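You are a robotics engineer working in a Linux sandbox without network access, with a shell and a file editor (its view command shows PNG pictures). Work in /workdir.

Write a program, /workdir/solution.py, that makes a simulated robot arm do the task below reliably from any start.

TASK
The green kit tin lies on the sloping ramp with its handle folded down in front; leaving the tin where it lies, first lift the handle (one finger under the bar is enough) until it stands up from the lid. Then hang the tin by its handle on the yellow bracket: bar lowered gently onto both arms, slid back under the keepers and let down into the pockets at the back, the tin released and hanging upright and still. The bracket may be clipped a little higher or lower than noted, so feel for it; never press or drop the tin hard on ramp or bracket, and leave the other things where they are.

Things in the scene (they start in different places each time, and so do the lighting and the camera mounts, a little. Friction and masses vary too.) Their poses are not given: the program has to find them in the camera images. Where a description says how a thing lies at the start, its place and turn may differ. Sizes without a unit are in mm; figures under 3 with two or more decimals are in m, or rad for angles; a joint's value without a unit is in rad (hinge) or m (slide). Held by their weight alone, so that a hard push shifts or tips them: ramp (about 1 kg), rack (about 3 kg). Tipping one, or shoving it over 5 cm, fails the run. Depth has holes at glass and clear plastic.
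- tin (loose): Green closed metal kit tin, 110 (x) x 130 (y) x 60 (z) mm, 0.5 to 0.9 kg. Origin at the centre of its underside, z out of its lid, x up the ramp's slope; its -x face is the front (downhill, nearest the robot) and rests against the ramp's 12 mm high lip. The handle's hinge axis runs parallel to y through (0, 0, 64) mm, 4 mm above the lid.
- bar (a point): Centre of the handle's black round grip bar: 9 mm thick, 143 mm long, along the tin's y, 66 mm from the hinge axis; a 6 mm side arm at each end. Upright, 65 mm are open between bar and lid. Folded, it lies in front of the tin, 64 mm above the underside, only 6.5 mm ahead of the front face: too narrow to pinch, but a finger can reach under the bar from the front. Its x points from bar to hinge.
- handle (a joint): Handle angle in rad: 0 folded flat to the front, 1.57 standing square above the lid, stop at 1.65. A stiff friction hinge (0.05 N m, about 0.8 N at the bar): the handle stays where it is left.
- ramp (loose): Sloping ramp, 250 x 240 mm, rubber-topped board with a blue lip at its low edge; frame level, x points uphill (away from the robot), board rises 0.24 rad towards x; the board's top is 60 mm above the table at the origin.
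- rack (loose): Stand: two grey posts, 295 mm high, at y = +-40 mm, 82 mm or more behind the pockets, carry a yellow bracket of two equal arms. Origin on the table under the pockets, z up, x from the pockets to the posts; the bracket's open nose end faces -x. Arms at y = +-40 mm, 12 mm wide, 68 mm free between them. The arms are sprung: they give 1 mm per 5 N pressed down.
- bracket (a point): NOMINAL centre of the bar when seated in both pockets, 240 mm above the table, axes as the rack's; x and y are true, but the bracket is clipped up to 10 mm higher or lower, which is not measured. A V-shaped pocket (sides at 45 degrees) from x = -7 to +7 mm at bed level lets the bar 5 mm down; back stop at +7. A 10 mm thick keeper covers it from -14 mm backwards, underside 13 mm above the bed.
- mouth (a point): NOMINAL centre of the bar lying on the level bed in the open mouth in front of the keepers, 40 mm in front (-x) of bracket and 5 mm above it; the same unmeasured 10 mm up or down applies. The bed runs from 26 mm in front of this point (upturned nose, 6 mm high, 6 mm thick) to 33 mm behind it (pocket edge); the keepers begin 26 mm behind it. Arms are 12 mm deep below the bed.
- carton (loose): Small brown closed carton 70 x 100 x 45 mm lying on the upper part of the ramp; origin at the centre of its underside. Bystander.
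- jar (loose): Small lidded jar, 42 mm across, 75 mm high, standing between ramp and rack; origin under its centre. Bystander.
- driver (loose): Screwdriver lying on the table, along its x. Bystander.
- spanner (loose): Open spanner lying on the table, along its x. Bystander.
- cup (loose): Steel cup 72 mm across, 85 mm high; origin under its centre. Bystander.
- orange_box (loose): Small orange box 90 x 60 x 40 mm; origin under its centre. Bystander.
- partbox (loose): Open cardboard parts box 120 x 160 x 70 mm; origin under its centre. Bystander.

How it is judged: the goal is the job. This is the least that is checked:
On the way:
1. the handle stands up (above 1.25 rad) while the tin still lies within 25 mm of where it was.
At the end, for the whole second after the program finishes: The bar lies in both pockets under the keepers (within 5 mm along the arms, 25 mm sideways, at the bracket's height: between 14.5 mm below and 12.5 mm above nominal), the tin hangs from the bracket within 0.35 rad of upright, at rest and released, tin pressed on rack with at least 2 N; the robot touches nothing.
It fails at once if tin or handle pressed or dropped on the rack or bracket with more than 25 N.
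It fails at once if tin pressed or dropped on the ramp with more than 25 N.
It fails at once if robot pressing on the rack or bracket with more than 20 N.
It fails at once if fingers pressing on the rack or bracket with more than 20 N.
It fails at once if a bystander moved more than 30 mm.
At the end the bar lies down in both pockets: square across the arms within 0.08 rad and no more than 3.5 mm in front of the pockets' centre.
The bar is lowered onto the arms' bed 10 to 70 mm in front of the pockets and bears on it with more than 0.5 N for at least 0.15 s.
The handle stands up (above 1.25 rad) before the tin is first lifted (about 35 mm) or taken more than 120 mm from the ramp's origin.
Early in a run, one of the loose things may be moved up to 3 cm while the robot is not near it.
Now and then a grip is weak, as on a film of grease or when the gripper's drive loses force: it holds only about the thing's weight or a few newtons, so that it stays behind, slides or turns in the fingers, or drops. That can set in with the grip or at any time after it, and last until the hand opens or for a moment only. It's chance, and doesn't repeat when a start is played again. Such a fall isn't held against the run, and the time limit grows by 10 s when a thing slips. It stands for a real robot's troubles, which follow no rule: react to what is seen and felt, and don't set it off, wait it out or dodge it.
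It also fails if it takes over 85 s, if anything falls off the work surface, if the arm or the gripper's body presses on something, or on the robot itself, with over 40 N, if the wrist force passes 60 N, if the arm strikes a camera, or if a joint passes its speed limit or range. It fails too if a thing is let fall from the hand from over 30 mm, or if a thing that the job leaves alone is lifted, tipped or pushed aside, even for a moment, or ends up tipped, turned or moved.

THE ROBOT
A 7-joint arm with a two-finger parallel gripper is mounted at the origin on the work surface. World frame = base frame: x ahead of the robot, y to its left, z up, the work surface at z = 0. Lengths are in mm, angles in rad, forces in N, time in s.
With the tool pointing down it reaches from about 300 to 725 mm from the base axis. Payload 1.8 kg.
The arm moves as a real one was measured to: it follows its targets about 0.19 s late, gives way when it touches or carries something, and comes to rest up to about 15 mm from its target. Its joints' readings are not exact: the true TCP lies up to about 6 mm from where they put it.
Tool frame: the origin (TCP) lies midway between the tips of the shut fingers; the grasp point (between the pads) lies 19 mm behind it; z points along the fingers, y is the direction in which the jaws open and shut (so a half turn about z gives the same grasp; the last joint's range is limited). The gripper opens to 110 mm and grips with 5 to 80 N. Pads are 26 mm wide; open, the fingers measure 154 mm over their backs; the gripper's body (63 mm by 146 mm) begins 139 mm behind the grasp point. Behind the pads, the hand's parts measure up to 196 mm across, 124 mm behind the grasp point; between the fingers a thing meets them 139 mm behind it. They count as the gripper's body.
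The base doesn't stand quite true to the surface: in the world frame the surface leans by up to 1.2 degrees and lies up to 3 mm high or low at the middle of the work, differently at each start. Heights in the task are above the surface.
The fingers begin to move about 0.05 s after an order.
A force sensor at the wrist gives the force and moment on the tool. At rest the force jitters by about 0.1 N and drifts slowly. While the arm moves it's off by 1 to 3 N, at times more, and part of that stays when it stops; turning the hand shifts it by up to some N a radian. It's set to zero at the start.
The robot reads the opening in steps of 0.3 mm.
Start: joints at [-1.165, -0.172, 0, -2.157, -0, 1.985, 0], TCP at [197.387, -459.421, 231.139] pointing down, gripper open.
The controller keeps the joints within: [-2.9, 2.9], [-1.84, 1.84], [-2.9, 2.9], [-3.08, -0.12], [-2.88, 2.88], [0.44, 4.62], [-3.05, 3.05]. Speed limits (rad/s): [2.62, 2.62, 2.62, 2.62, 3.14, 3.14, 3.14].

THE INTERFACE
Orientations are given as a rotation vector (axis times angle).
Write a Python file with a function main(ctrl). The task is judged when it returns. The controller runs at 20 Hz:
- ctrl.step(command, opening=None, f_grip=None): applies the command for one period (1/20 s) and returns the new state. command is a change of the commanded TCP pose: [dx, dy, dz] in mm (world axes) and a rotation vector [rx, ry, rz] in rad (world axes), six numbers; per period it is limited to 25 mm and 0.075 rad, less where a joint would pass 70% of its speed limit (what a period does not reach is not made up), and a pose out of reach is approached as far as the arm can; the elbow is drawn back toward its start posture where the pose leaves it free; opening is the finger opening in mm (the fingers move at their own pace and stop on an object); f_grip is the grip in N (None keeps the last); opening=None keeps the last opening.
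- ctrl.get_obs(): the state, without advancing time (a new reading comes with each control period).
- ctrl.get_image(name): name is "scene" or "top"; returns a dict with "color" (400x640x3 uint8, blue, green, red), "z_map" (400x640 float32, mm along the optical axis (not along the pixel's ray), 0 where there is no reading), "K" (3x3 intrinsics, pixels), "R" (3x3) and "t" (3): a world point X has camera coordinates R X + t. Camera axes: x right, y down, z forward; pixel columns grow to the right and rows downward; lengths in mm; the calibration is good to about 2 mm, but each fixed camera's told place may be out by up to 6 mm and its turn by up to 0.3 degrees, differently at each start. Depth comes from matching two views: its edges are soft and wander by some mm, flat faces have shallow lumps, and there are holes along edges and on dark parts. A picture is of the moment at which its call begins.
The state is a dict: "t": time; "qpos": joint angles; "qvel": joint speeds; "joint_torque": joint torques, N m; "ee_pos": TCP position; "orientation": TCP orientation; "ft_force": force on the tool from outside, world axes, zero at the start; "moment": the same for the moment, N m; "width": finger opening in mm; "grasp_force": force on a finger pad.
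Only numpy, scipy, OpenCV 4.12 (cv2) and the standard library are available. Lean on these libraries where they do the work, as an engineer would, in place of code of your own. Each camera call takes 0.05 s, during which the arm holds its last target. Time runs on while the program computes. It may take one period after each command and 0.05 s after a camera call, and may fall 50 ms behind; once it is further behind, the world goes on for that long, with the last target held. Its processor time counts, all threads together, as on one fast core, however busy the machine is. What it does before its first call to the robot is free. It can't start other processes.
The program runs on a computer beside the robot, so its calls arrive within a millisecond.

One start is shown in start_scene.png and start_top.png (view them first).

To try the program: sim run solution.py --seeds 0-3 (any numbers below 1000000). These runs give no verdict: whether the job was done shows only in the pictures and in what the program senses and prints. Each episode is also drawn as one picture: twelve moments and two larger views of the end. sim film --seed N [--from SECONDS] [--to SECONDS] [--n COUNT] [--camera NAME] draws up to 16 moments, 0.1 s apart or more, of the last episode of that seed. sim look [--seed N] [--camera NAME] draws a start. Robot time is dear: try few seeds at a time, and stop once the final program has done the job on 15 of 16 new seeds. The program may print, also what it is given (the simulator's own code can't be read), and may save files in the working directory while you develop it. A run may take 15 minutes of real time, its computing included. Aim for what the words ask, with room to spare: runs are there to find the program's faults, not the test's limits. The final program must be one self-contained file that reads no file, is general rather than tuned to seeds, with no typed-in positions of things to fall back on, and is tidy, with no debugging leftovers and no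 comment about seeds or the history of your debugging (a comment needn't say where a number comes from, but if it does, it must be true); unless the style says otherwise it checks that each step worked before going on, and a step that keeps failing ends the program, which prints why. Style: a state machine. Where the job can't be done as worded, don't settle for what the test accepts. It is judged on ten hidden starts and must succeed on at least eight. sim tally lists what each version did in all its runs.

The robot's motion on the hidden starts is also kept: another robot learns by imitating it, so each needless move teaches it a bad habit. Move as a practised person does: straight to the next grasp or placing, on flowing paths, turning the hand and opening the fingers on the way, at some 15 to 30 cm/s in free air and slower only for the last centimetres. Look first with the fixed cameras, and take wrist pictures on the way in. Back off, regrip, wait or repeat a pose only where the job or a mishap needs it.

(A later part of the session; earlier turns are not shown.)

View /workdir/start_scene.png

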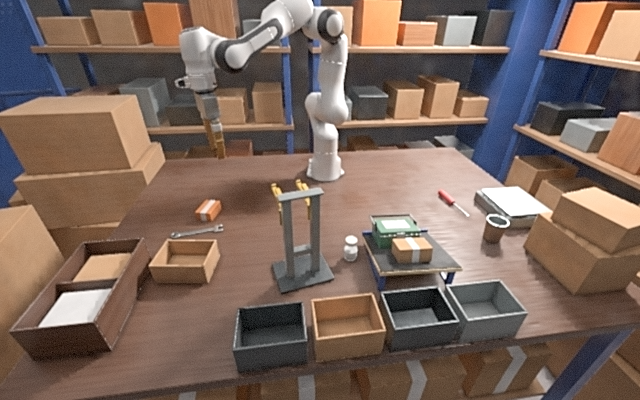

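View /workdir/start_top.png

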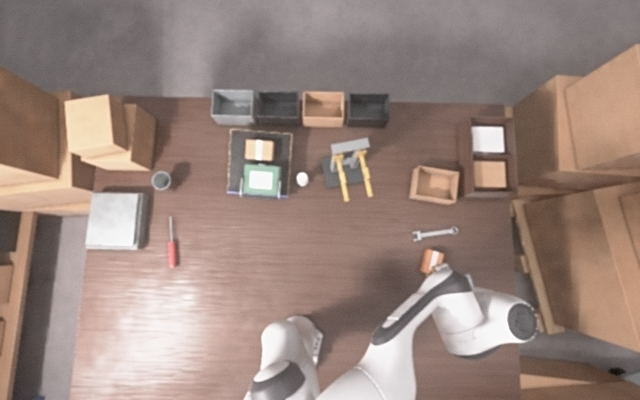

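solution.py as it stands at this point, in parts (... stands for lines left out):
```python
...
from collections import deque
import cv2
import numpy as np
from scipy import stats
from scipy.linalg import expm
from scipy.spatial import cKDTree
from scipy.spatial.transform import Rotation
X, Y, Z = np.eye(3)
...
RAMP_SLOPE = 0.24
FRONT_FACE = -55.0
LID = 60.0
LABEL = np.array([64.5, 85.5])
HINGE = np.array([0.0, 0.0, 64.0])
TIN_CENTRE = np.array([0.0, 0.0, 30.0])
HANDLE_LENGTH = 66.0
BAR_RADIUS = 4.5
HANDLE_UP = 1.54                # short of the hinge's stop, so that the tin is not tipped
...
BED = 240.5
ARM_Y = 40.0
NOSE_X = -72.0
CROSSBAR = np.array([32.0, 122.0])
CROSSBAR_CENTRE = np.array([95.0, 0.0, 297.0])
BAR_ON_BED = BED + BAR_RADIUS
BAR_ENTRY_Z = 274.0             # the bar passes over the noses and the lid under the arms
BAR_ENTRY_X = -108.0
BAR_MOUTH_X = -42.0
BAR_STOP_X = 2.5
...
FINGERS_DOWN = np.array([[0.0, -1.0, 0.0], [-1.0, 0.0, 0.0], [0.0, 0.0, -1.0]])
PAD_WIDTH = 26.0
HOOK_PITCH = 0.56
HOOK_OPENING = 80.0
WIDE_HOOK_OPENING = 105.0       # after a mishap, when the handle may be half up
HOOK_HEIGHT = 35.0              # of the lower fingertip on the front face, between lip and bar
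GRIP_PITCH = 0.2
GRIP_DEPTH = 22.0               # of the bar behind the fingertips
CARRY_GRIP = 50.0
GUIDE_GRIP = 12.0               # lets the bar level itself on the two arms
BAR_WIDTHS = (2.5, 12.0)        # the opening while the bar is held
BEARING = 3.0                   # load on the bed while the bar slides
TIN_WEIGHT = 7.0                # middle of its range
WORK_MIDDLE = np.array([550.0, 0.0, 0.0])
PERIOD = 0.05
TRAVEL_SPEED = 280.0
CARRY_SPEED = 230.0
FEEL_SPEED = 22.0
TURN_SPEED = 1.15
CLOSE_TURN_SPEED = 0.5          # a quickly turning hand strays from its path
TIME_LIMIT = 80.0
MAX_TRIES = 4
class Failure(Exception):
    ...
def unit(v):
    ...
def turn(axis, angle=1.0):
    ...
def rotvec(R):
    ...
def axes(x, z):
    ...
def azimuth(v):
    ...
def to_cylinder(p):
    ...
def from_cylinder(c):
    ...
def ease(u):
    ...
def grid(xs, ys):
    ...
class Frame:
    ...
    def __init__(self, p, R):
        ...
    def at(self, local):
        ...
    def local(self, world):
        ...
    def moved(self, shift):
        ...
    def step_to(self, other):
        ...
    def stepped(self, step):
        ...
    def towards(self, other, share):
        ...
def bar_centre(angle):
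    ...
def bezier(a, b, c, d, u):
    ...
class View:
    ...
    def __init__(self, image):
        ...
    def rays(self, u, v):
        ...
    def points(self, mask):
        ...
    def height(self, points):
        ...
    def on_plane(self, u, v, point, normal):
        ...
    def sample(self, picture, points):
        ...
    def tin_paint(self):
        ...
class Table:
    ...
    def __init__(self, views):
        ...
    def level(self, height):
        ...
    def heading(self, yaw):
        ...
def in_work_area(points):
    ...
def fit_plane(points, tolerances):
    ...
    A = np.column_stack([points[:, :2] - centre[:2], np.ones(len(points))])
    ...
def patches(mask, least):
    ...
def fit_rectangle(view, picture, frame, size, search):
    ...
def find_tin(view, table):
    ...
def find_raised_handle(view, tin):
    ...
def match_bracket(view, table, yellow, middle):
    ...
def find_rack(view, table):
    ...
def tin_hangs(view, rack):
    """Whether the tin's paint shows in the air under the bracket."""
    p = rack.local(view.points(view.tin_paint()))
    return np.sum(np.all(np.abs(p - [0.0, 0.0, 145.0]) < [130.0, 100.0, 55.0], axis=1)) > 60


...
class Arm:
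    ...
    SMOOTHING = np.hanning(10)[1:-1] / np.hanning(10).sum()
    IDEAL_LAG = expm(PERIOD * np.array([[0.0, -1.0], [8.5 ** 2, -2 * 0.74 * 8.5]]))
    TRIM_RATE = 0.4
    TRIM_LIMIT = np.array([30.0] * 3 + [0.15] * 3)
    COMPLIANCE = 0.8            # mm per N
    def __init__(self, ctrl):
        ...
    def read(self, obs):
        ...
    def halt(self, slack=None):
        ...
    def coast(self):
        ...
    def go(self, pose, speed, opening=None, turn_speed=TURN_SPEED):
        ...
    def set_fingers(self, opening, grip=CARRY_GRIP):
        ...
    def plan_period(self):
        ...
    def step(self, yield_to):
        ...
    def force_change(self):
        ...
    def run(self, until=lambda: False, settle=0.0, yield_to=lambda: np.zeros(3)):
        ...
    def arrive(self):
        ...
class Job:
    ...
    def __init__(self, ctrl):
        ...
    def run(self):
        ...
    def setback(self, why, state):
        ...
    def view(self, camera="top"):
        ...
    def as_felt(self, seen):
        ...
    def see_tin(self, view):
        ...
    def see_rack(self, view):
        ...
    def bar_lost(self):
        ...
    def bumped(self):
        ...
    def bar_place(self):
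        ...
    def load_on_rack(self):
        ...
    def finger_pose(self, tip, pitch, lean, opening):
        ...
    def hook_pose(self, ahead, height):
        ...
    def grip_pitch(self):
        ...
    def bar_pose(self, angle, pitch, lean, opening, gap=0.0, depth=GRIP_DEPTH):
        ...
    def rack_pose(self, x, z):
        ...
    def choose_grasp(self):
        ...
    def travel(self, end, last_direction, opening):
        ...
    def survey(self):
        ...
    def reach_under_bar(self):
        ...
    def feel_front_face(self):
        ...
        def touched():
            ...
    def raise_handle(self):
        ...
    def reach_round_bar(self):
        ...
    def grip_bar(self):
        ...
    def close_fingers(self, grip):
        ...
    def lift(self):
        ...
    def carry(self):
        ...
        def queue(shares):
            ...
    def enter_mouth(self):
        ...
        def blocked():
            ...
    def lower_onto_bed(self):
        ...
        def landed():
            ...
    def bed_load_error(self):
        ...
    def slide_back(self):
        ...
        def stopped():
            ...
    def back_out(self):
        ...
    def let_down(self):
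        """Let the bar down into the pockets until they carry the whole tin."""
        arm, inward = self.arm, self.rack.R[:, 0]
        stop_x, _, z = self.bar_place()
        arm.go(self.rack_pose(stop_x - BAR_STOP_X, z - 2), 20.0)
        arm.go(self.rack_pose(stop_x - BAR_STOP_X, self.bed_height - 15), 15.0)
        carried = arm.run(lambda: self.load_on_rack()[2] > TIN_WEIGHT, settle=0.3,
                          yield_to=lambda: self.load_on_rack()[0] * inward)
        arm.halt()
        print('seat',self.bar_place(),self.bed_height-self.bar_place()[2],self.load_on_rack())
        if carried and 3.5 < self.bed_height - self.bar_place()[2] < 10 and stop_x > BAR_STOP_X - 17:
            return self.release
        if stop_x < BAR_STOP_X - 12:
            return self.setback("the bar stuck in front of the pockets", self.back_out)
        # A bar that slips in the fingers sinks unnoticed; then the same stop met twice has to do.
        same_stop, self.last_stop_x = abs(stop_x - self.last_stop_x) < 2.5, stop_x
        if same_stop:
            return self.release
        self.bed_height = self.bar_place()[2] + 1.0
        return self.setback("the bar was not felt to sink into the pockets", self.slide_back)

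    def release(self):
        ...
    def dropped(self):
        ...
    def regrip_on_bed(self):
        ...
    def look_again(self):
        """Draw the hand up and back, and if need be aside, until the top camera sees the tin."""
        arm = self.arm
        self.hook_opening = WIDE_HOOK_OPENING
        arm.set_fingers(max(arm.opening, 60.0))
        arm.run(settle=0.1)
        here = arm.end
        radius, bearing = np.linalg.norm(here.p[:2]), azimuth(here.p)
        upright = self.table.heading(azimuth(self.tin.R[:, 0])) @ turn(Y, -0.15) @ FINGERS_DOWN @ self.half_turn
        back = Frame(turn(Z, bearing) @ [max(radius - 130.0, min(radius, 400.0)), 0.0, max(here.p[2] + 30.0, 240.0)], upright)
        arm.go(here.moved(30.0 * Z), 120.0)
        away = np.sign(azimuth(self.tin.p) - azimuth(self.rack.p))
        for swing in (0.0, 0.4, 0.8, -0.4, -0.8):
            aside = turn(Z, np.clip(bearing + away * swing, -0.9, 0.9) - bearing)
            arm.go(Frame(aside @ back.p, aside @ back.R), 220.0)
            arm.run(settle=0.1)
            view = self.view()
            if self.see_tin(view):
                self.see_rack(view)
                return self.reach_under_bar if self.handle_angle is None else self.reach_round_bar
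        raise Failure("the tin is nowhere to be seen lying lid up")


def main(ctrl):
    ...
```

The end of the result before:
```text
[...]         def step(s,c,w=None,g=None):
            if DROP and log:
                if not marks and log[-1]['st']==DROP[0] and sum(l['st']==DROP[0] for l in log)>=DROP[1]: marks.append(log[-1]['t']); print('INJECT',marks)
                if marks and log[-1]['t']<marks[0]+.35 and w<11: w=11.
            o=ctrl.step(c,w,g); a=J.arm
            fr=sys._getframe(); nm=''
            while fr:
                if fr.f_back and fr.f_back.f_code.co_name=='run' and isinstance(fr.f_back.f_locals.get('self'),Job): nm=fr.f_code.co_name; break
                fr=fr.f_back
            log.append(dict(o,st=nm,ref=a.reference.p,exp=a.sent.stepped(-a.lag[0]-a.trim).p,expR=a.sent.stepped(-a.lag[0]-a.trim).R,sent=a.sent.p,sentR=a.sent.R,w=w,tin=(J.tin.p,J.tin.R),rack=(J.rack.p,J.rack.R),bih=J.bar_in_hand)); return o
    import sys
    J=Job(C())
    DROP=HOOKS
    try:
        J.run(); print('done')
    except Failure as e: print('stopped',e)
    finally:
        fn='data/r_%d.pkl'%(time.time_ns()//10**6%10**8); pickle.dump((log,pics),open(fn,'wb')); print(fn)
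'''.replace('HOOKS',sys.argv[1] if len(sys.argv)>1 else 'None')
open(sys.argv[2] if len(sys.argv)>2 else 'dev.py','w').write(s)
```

```bash
cd /workdir && cp solution.py s_prev.py && cat > th.py <<'E'
import glob,pickle,numpy as np,os
from solution import *
for f in sorted(glob.glob('data/r_*.pkl'),key=os.path.getmtime):
    log,pics=pickle.load(open(f,'rb'))
    for t,n,i in pics:
        if n=='scene' and t>5:
            l=min(log,key=lambda l:abs(l['t']-t))
            if 'rack' not in l: continue
            v=View(i); r=Frame(*l['rack']); p=r.local(v.points(v.tin_paint()))
            m=np.all(np.abs(p[:,:2])<[130,100],axis=1)&(p[:,2]<200)
            print(f,round(t,1),l['st'],[int((m&(p[:,2]>z)).sum()) for z in (90,130,140,145,150,155,160)])
E
python3 th.py
```

```text
data/r_15382794.pkl 15.8 release [623, 464, 401, 363, 311, 192, 133]
data/r_15392681.pkl 19.1 release [333, 333, 333, 333, 333, 333, 333]
data/r_15848691.pkl 17.9 release [596, 560, 505, 484, 463, 447, 422]
data/r_15850553.pkl 18.8 release [225, 225, 225, 225, 224, 224, 223]
data/r_15850633.pkl 17.0 release [597, 457, 403, 380, 337, 256, 127]
data/r_15990135.pkl 15.5 release [579, 541, 503, 484, 471, 449, 421]
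data/r_15992999.pkl 16.7 release [596, 450, 396, 364, 328, 273, 140]
data/r_15995768.pkl 18.7 release [490, 490, 482, 481, 480, 477, 471]
data/r_16140332.pkl 15.9 release [297, 297, 297, 297, 297, 297, 297]
data/r_16142012.pkl 16.4 release [615, 517, 469, 442, 417, 376, 320]
data/r_16143059.pkl 16.9 release [170, 160, 148, 148, 148, 148, 148]
data/r_16144166.pkl 18.9 release [417, 417, 417, 416, 414, 412, 409]
data/r_16177666.pkl 15.6 release [605, 492, 431, 400, 370, 332, 189]
data/r_16181337.pkl 18.6 release [438, 407, 388, 387, 386, 383, 369]
data/r_16362521.pkl 17.6 release [223, 223, 222, 222, 220, 218, 193]
data/r_16479670.pkl 11.2 regrip_on_bed [615, 464, 411, 382, 334, 240, 101]
data/r_16479670.pkl 14.2 slide_back [698, 541, 476, 426, 326, 206, 74]
data/r_16742671.pkl 16.9 release [185, 183, 180, 180, 177, 172, 169]
data/r_16802796.pkl 27.6 release [252, 237, 237, 236, 233, 205, 150]
data/r_16842639.pkl 11.5 slide_back [626, 475, 422, 393, 363, 325, 190]
data/r_16842639.pkl 17.8 release [742, 584, 514, 453, 381, 197, 72]
data/r_16906217.pkl 21.6 release [700, 579, 532, 494, 432, 305, 134]
data/r_16975507.pkl 11.9 regrip_on_bed [354, 191, 14, 8, 7, 4, 3]
data/r_17023322.pkl 20.6 release [471, 456, 399, 368, 343, 324, 303]
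```

```bash
cd /workdir && python3 - <<'E'
import re
s=open('solution.py').read()
s=re.sub(r"^ +print\('(offset|bed|stop|seat)'.*\n","",s,flags=re.M)
def rep(a,b):
    global s
    assert s.count(a)==1,a
    s=s.replace(a,b)
rep('''    """Whether the tin's paint shows in the air under the bracket."""''','''    """Whether the tin's paint shows under the bracket, higher than a tin standing on its end reaches."""''')
rep("np.abs(p - [0.0, 0.0, 145.0]) < [130.0, 100.0, 55.0], axis=1)) > 60","np.abs(p - [0.0, 0.0, 173.0]) < [130.0, 100.0, 28.0], axis=1)) > 50")
rep('''self.bed_height - 15), 15.0)
        carried = arm.run(lambda: self.load_on_rack()[2] > TIN_WEIGHT, settle=0.3,
                          yield_to=lambda: self.load_on_rack()[0] * inward)
        arm.halt()
        if carried and 3.5 < self.bed_height - self.bar_place()[2] < 10 and stop_x > BAR_STOP_X - 17:
''','''self.bed_height - 16), 15.0)
        arm.run(lambda: self.load_on_rack()[2] > TIN_WEIGHT, settle=0.3,
                yield_to=lambda: self.load_on_rack()[0] * inward)
        arm.halt()
        carried = self.load_on_rack()[2] > BEARING + 2.0
        if carried and 3.5 < self.bed_height - self.bar_place()[2] < 11 and stop_x > BAR_STOP_X - 17:
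''')
rep('''        back = Frame(turn(Z, bearing) @ [max(radius - 130.0, min(radius, 400.0)), 0.0, max(here.p[2] + 30.0, 240.0)], upright)
''','''        drawn_in = max(radius - 130.0, min(radius, 400.0))
        back = Frame(from_cylinder([drawn_in, bearing, max(here.p[2] + 30.0, 240.0)]), upright)
''')
open('solution.py','w').write(s)
E
awk 'length>120{print FILENAME": "FNR}' solution.py; for n in $(grep -oE '^[A-Z_]+ =' solution.py | tr -d ' ='); do c=$(grep -cw $n solution.py); [ $c -lt 2 ] && echo unused $n; done; grep -n "print(" solution.py; sim run solution.py --seeds 100-103
```

```text
466:            print(f"{self.arm.time:5.1f} s  {state.__name__}")
471:        print(f"{self.arm.time:5.1f} s  setback: {why}")
867:        print("done: the tin hangs in the pockets")
869:        print(f"stopped: {why}")
seed 100: ran (19.8 s)
  peaks (forces smoothed over 0.04 s; joint_speed as a share of its limit): {'wrist_N': 7.17, 'joint_speed': 0.4}
  printed:
      0.0 s  survey
      0.0 s  reach_under_bar
      4.5 s  feel_front_face
      5.8 s  raise_handle
      8.4 s  grip_bar
      8.7 s  lift
      9.2 s  carry
     11.6 s  enter_mouth
     12.3 s  lower_onto_bed
     13.8 s  slide_back
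     15.9 s  let_down
     17.1 s  release
    done: the tin hangs in the pockets
seed 101: ran (16.75 s)
  peaks (forces smoothed over 0.04 s; joint_speed as a share of its limit): {'wrist_N': 7.76, 'joint_speed': 0.31}
  printed:
      0.0 s  survey
      0.0 s  reach_under_bar
      2.5 s  feel_front_face
      3.5 s  raise_handle
      6.2 s  grip_bar
      6.5 s  lift
      7.0 s  carry
      8.9 s  enter_mouth
      9.7 s  lower_onto_bed
     11.0 s  slide_back
     13.1 s  let_down
     14.1 s  release
    done: the tin hangs in the pockets
seed 102: ran (19.4 s)
  peaks (forces smoothed over 0.04 s; joint_speed as a share of its limit): {'wrist_N': 8.31, 'joint_speed': 0.39}
  printed:
      0.0 s  survey
      0.0 s  reach_under_bar
      4.3 s  feel_front_face
      5.3 s  raise_handle
      8.2 s  grip_bar
      8.4 s  lift
      8.9 s  carry
     11.4 s  enter_mouth
     12.2 s  lower_onto_bed
     13.9 s  slide_back
     15.7 s  let_down
     16.7 s  release
    done: the tin hangs in the pockets
seed 103: ran (18.2 s)
  peaks (forces smoothed over 0.04 s; joint_speed as a share of its limit): {'wrist_N': 9.14, 'joint_speed': 0.43}
  printed:
      0.0 s  survey
      0.0 s  reach_under_bar
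      2.3 s  feel_front_face
      3.5 s  raise_handle
      5.8 s  grip_bar
      6.1 s  lift
      6.7 s  carry
     10.0 s  enter_mouth
     10.8 s  lower_onto_bed
     12.3 s  slide_back
     14.4 s  let_down
     15.5 s  release
    done: the tin hangs in the pockets
seed 100 drawn, picture: /workdir/pics/film_39_100.png
seed 101 drawn, picture: /workdir/pics/film_39_101.png
seed 102 drawn, picture: /workdir/pics/film_39_102.png
seed 103 drawn, picture: /workdir/pics/film_39_103.png
4 run
```

View /workdir/pics/film_39_100.png

View /workdir/pics/film_39_103.png

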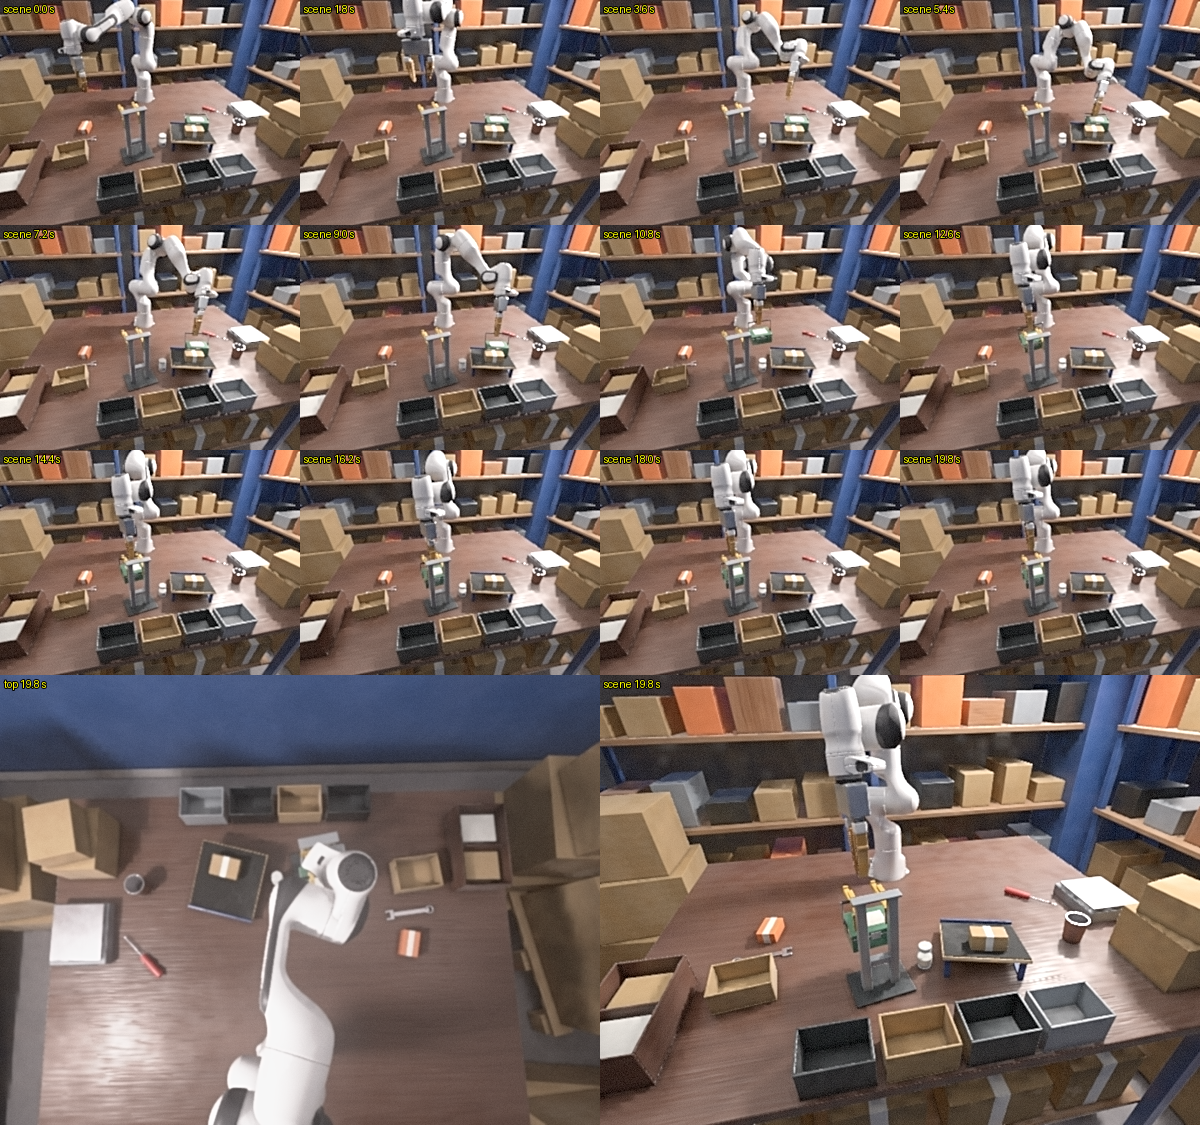

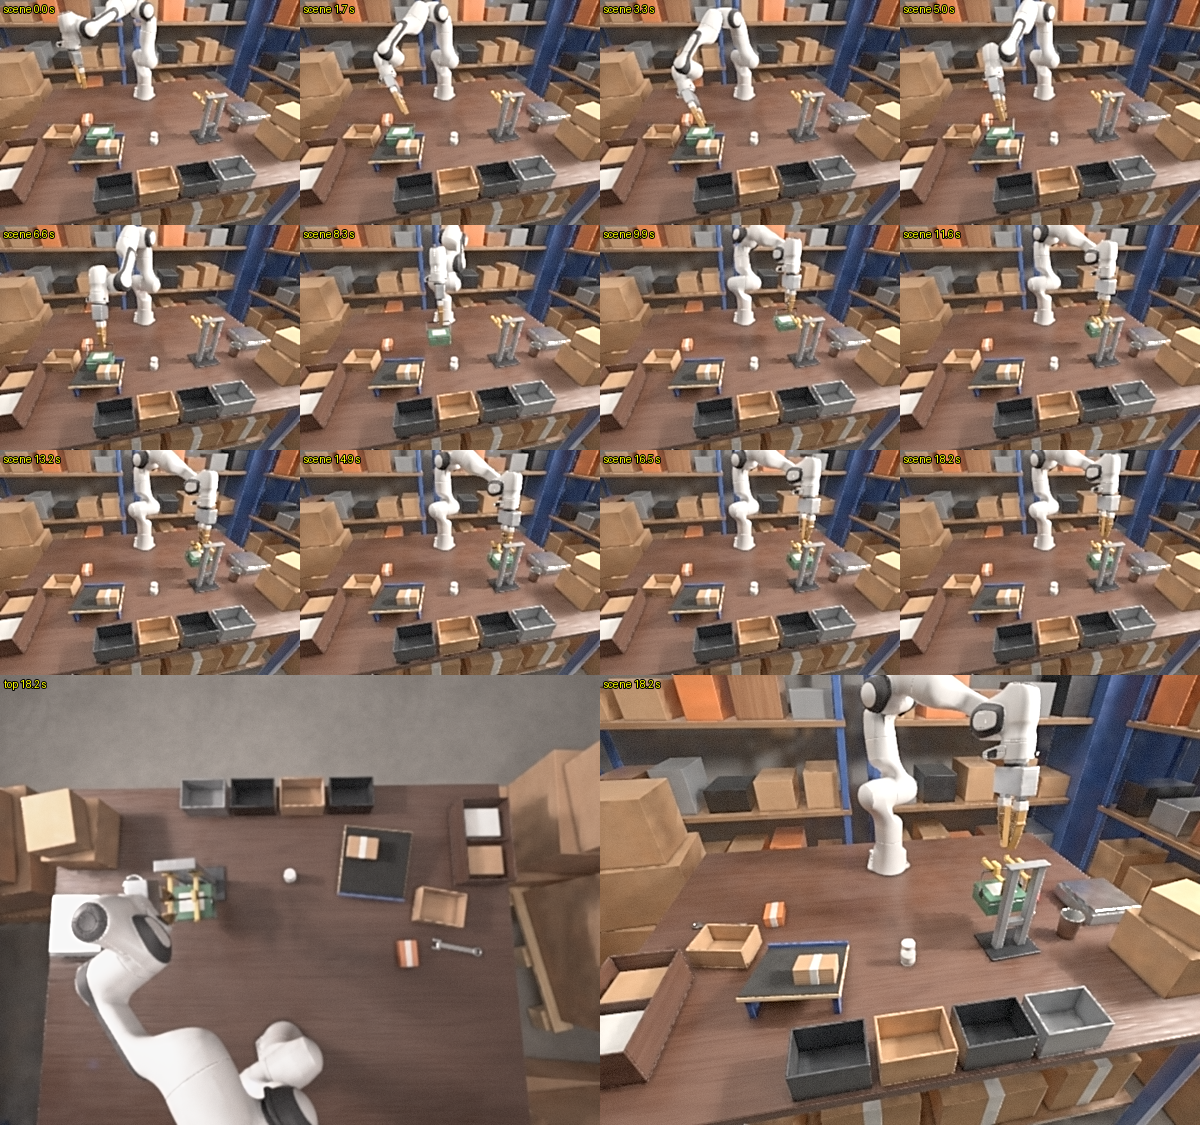

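```bash
cd /workdir && sim film --seed 103 --from 15.4 --to 18.2 --n 12 --camera scene; sim run solution.py --seeds 104-109 | grep -vE '  (survey|feel_front_face|raise_handle|grip_bar|lift|carry|enter_mouth|lower_onto_bed)$'
```

```text
picture: /workdir/pics/part_1_103.png
seed 104: ran (19.9 s)
  peaks (forces smoothed over 0.04 s; joint_speed as a share of its limit): {'wrist_N': 8.15, 'joint_speed': 0.44}
  printed:
      0.0 s  reach_under_bar
     14.4 s  slide_back
     16.1 s  let_down
     17.2 s  release
    done: the tin hangs in the pockets
seed 105: ran (19.5 s)
  peaks (forces smoothed over 0.04 s; joint_speed as a share of its limit): {'wrist_N': 7.2, 'joint_speed': 0.46}
  printed:
      0.0 s  reach_under_bar
     13.8 s  slide_back
     15.8 s  let_down
     16.8 s  release
    done: the tin hangs in the pockets
seed 106: ran (17.25 s)
  peaks (forces smoothed over 0.04 s; joint_speed as a share of its limit): {'wrist_N': 7.07, 'joint_speed': 0.34}
  printed:
      0.0 s  reach_under_bar
     11.1 s  slide_back
     13.4 s  let_down
     14.6 s  release
    done: the tin hangs in the pockets
seed 107: ran (20.45 s)
  peaks (forces smoothed over 0.04 s; joint_speed as a share of its limit): {'wrist_N': 6.82, 'joint_speed': 0.44}
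  printed:
      0.0 s  reach_under_bar
     14.8 s  slide_back
     16.7 s  let_down
     17.8 s  release
    done: the tin hangs in the pockets
seed 108: ran (19.7 s)
  peaks (forces smoothed over 0.04 s; joint_speed as a share of its limit): {'wrist_N': 6.73, 'joint_speed': 0.38}
  printed:
      0.0 s  reach_under_bar
     14.2 s  slide_back
     15.9 s  let_down
     17.0 s  release
    done: the tin hangs in the pockets
seed 109: ran (17.95 s)
  peaks (forces smoothed over 0.04 s; joint_speed as a share of its limit): {'wrist_N': 6.25, 'joint_speed': 0.32}
  printed:
      0.0 s  reach_under_bar
     12.1 s  slide_back
     14.2 s  let_down
     15.2 s  release
    done: the tin hangs in the pockets
seed 104 drawn, picture: /workdir/pics/film_45_104.png
seed 105 drawn, picture: /workdir/pics/film_45_105.png
seed 106 drawn, picture: /workdir/pics/film_45_106.png
seed 107 drawn, picture: /workdir/pics/film_45_107.png
seed 108 drawn, picture: /workdir/pics/film_45_108.png
seed 109 drawn, picture: /workdir/pics/film_45_109.png
6 run
```

View /workdir/pics/part_1_103.png

```bash
cd /workdir && sim run solution.py --seeds 110-115 | grep -vE '  (survey|feel_front_face|raise_handle|grip_bar|lift|carry|enter_mouth|lower_onto_bed)$'
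```

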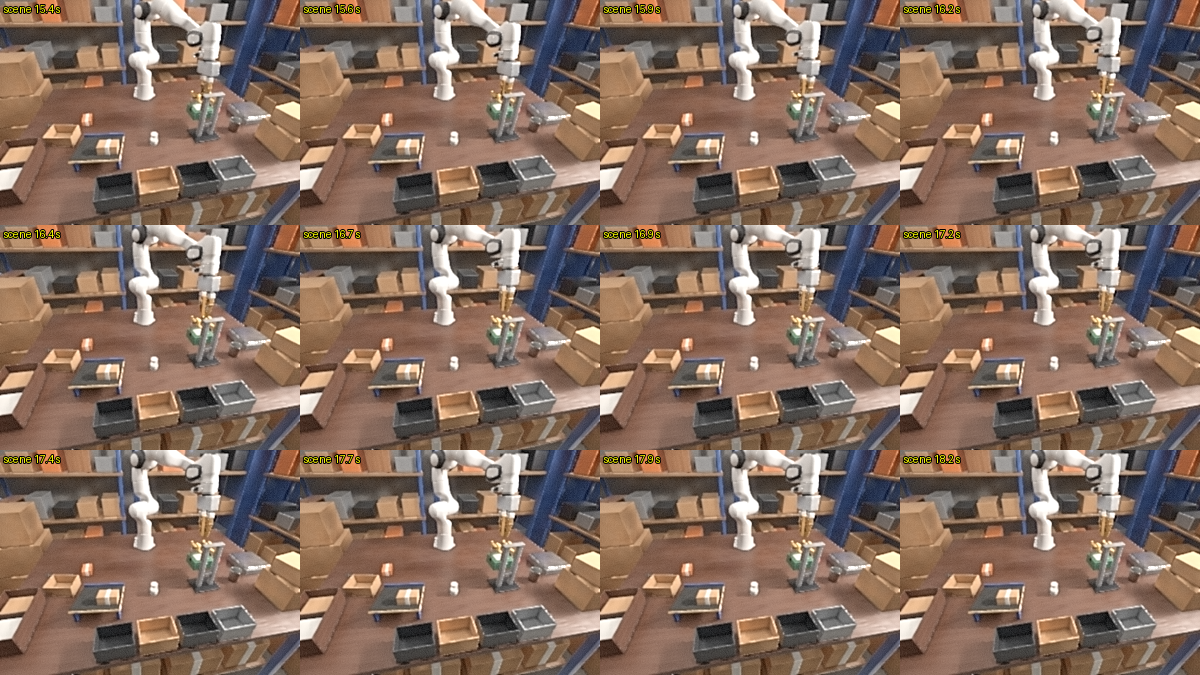

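```text
seed 110: ran (18.35 s)
  peaks (forces smoothed over 0.04 s; joint_speed as a share of its limit): {'wrist_N': 7.1, 'joint_speed': 0.36}
  printed:
      0.0 s  reach_under_bar
     12.1 s  slide_back
     14.6 s  let_down
     15.7 s  release
    done: the tin hangs in the pockets
seed 111: ran (18.95 s)
  peaks (forces smoothed over 0.04 s; joint_speed as a share of its limit): {'wrist_N': 8.92, 'joint_speed': 0.44}
  printed:
      0.0 s  reach_under_bar
     13.7 s  slide_back
     15.3 s  let_down
     16.2 s  release
    done: the tin hangs in the pockets
seed 112: ran (20.15 s)
  peaks (forces smoothed over 0.04 s; joint_speed as a share of its limit): {'wrist_N': 9.3, 'joint_speed': 0.38}
  printed:
      0.0 s  reach_under_bar
     14.3 s  slide_back
     16.4 s  let_down
     17.4 s  release
    done: the tin hangs in the pockets
seed 113: ran (19.35 s)
  peaks (forces smoothed over 0.04 s; joint_speed as a share of its limit): {'wrist_N': 7.56, 'joint_speed': 0.4}
  printed:
      0.0 s  reach_under_bar
     13.4 s  slide_back
     15.5 s  let_down
     16.6 s  release
    done: the tin hangs in the pockets
seed 114: ran (16.95 s)
  peaks (forces smoothed over 0.04 s; joint_speed as a share of its limit): {'wrist_N': 6.5, 'joint_speed': 0.41}
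  printed:
      0.0 s  reach_under_bar
     10.8 s  slide_back
     13.2 s  let_down
     14.2 s  release
    done: the tin hangs in the pockets
seed 115: ran (17.35 s)
  peaks (forces smoothed over 0.04 s; joint_speed as a share of its limit): {'wrist_N': 8.59, 'joint_speed': 0.44}
  printed:
      0.0 s  reach_under_bar
     11.3 s  slide_back
     13.7 s  let_down
     14.7 s  release
    done: the tin hangs in the pockets
seed 110 drawn, picture: /workdir/pics/film_51_110.png
seed 111 drawn, picture: /workdir/pics/film_51_111.png
seed 112 drawn, picture: /workdir/pics/film_51_112.png
seed 113 drawn, picture: /workdir/pics/film_51_113.png
seed 114 drawn, picture: /workdir/pics/film_51_114.png
seed 115 drawn, picture: /workdir/pics/film_51_115.png
6 run
```

```bash
cd /workdir && python3 - <<'E'
import cv2,glob,numpy as np
T=[]
for s in range(100,116):
    im=cv2.imread(glob.glob(f'pics/film_*_{s}.png')[0])[675:,600:]
    b,g,r=cv2.split(im.astype(int))
    m=((g>r+12)&(g>b+6)).astype(np.uint8); m[:140]=0
    m=cv2.morphologyEx(m,cv2.MORPH_CLOSE,np.ones((15,15),np.uint8))
    n,l,st,c=cv2.connectedComponentsWithStats(m); x,y=c[1+st[1:,4].argmax()].astype(int)
    t=cv2.resize(cv2.getRectSubPix(im,(130,130),(int(x),int(y)-8)),(390,390),interpolation=cv2.INTER_CUBIC)
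    cv2.putText(t,str(s),(5,22),0,.7,(0,255,255),2); T.append(t)
cv2.imwrite('a.png',np.vstack([np.hstack(T[i:i+4]) for i in range(0,16,4)]))
E
sim tally
```

View /workdir/a.png

```text
versions 1-6: 19 runs
version 7, dev.py: 6 runs, on seeds 4-9; peak wrist force 11 N, highest fall 0 mm, largest shift of a thing to be left alone 2 mm
version 8, d1.py: 1 runs, on seeds 10; peak wrist force 11 N, highest fall 0 mm, largest shift of a thing to be left alone 0 mm
version 9, d2.py: 1 runs, on seeds 11; peak wrist force 12 N, highest fall 74 mm, largest shift of a thing to be left alone 0 mm
version 10, d3.py: 1 runs, on seeds 12; peak wrist force 9 N, highest fall 2 mm, largest shift of a thing to be left alone 0 mm
version 11, d1.py: 1 runs, on seeds 10; peak wrist force 11 N, highest fall 0 mm, largest shift of a thing to be left alone 0 mm
version 12, d2.py: 1 runs, on seeds 11; peak wrist force 7 N, highest fall 74 mm, largest shift of a thing to be left alone 0 mm
version 13, d3.py: 1 runs, on seeds 12; peak wrist force 8 N, highest fall 15 mm, largest shift of a thing to be left alone 0 mm
version 14, d1.py: 1 runs, on seeds 13; peak wrist force 10 N, highest fall 0 mm, largest shift of a thing to be left alone 0 mm
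version 15, d2.py: 1 runs, on seeds 14; peak wrist force 9 N, highest fall 29 mm, largest shift of a thing to be left alone 1 mm
version 16, d3.py: 1 runs, on seeds 15; peak wrist force 8 N, highest fall 48 mm, largest shift of a thing to be left alone 4 mm
version 17, d4.py: 1 runs, on seeds 16; peak wrist force 9 N, highest fall 34 mm, largest shift of a thing to be left alone 2 mm
version 18, solution.py as it stands: 16 runs, on seeds 100-115; peak wrist force 9 N, highest fall 0 mm, largest shift of a thing to be left alone 1 mm
```

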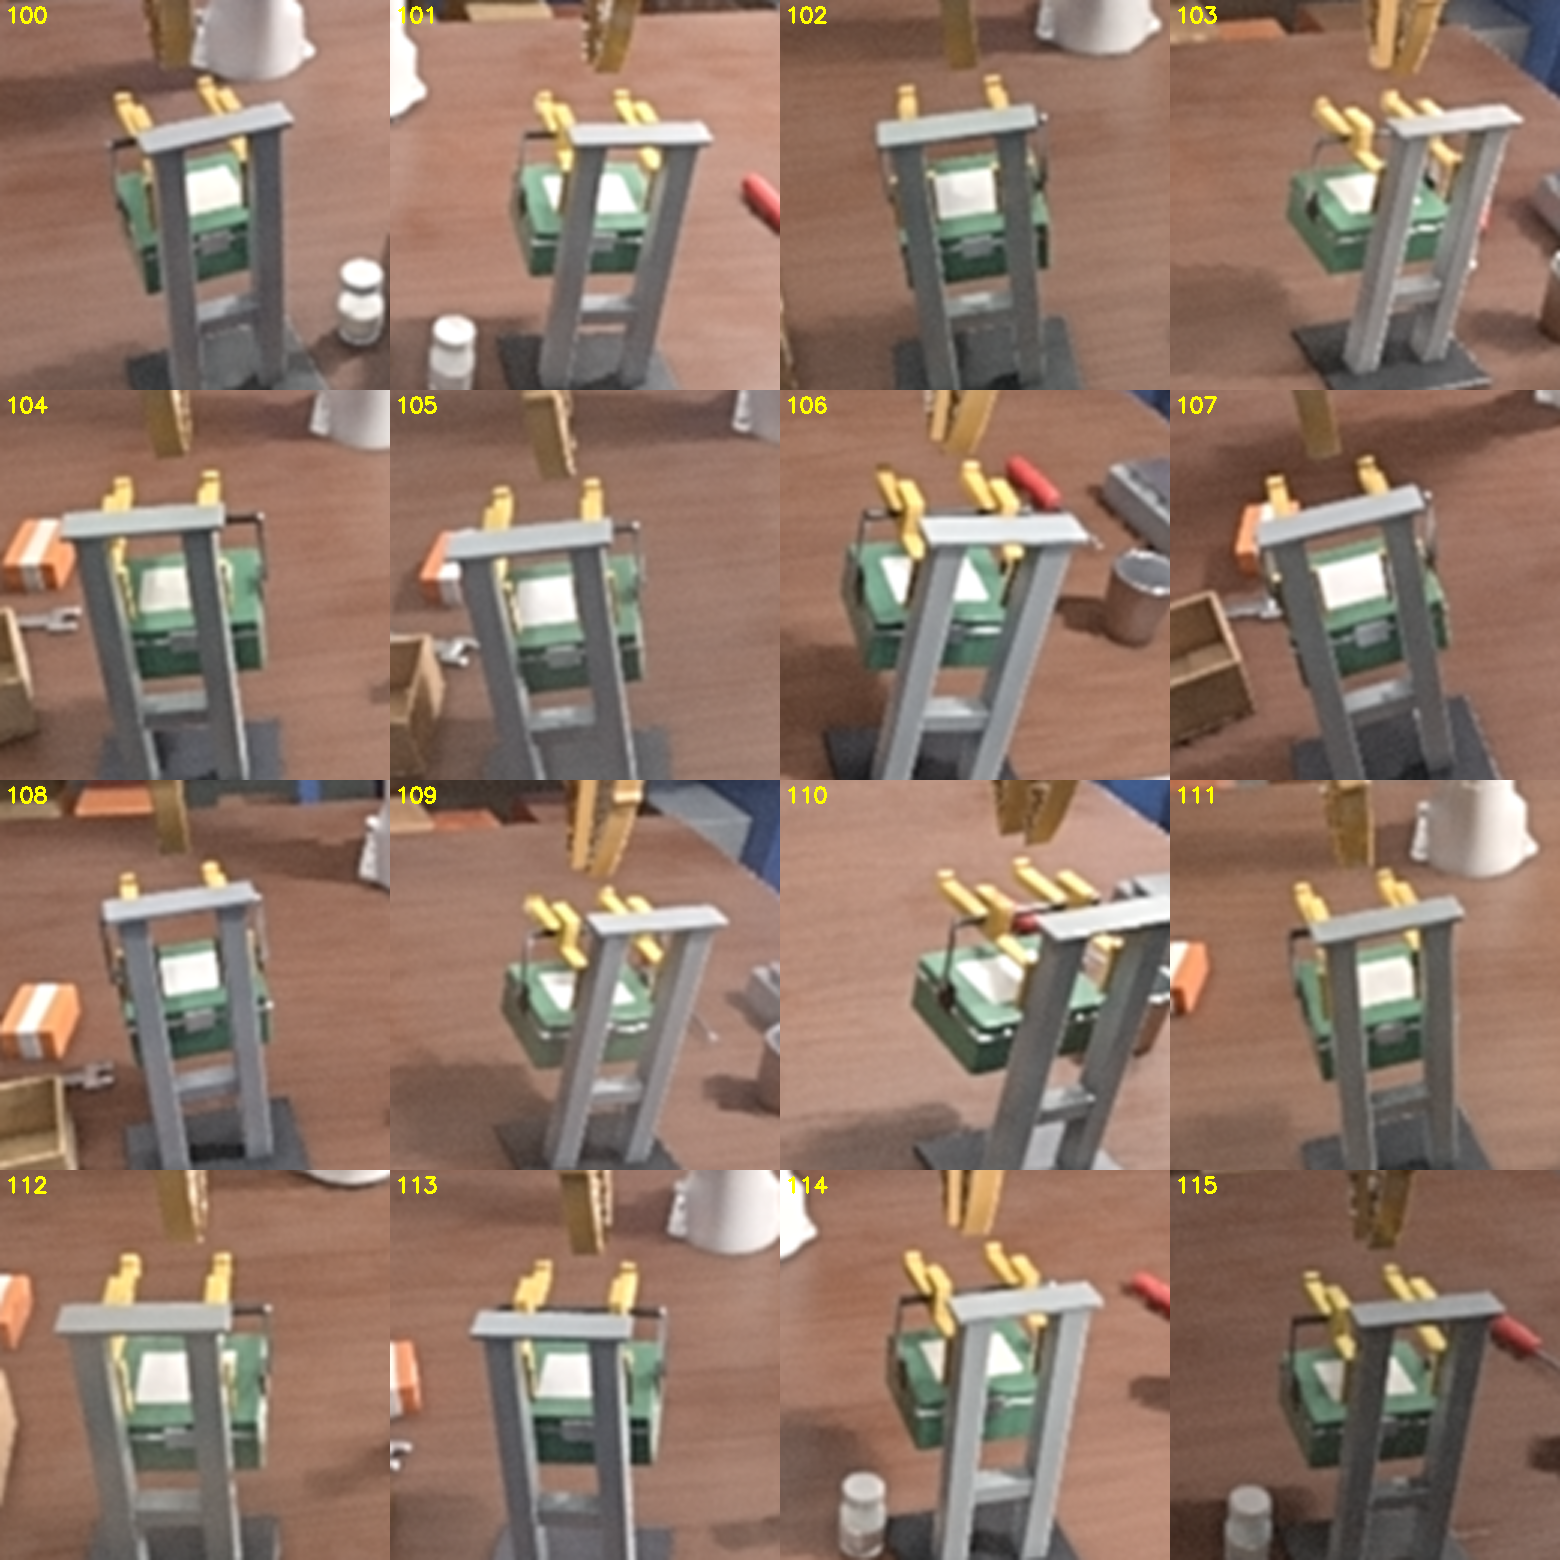

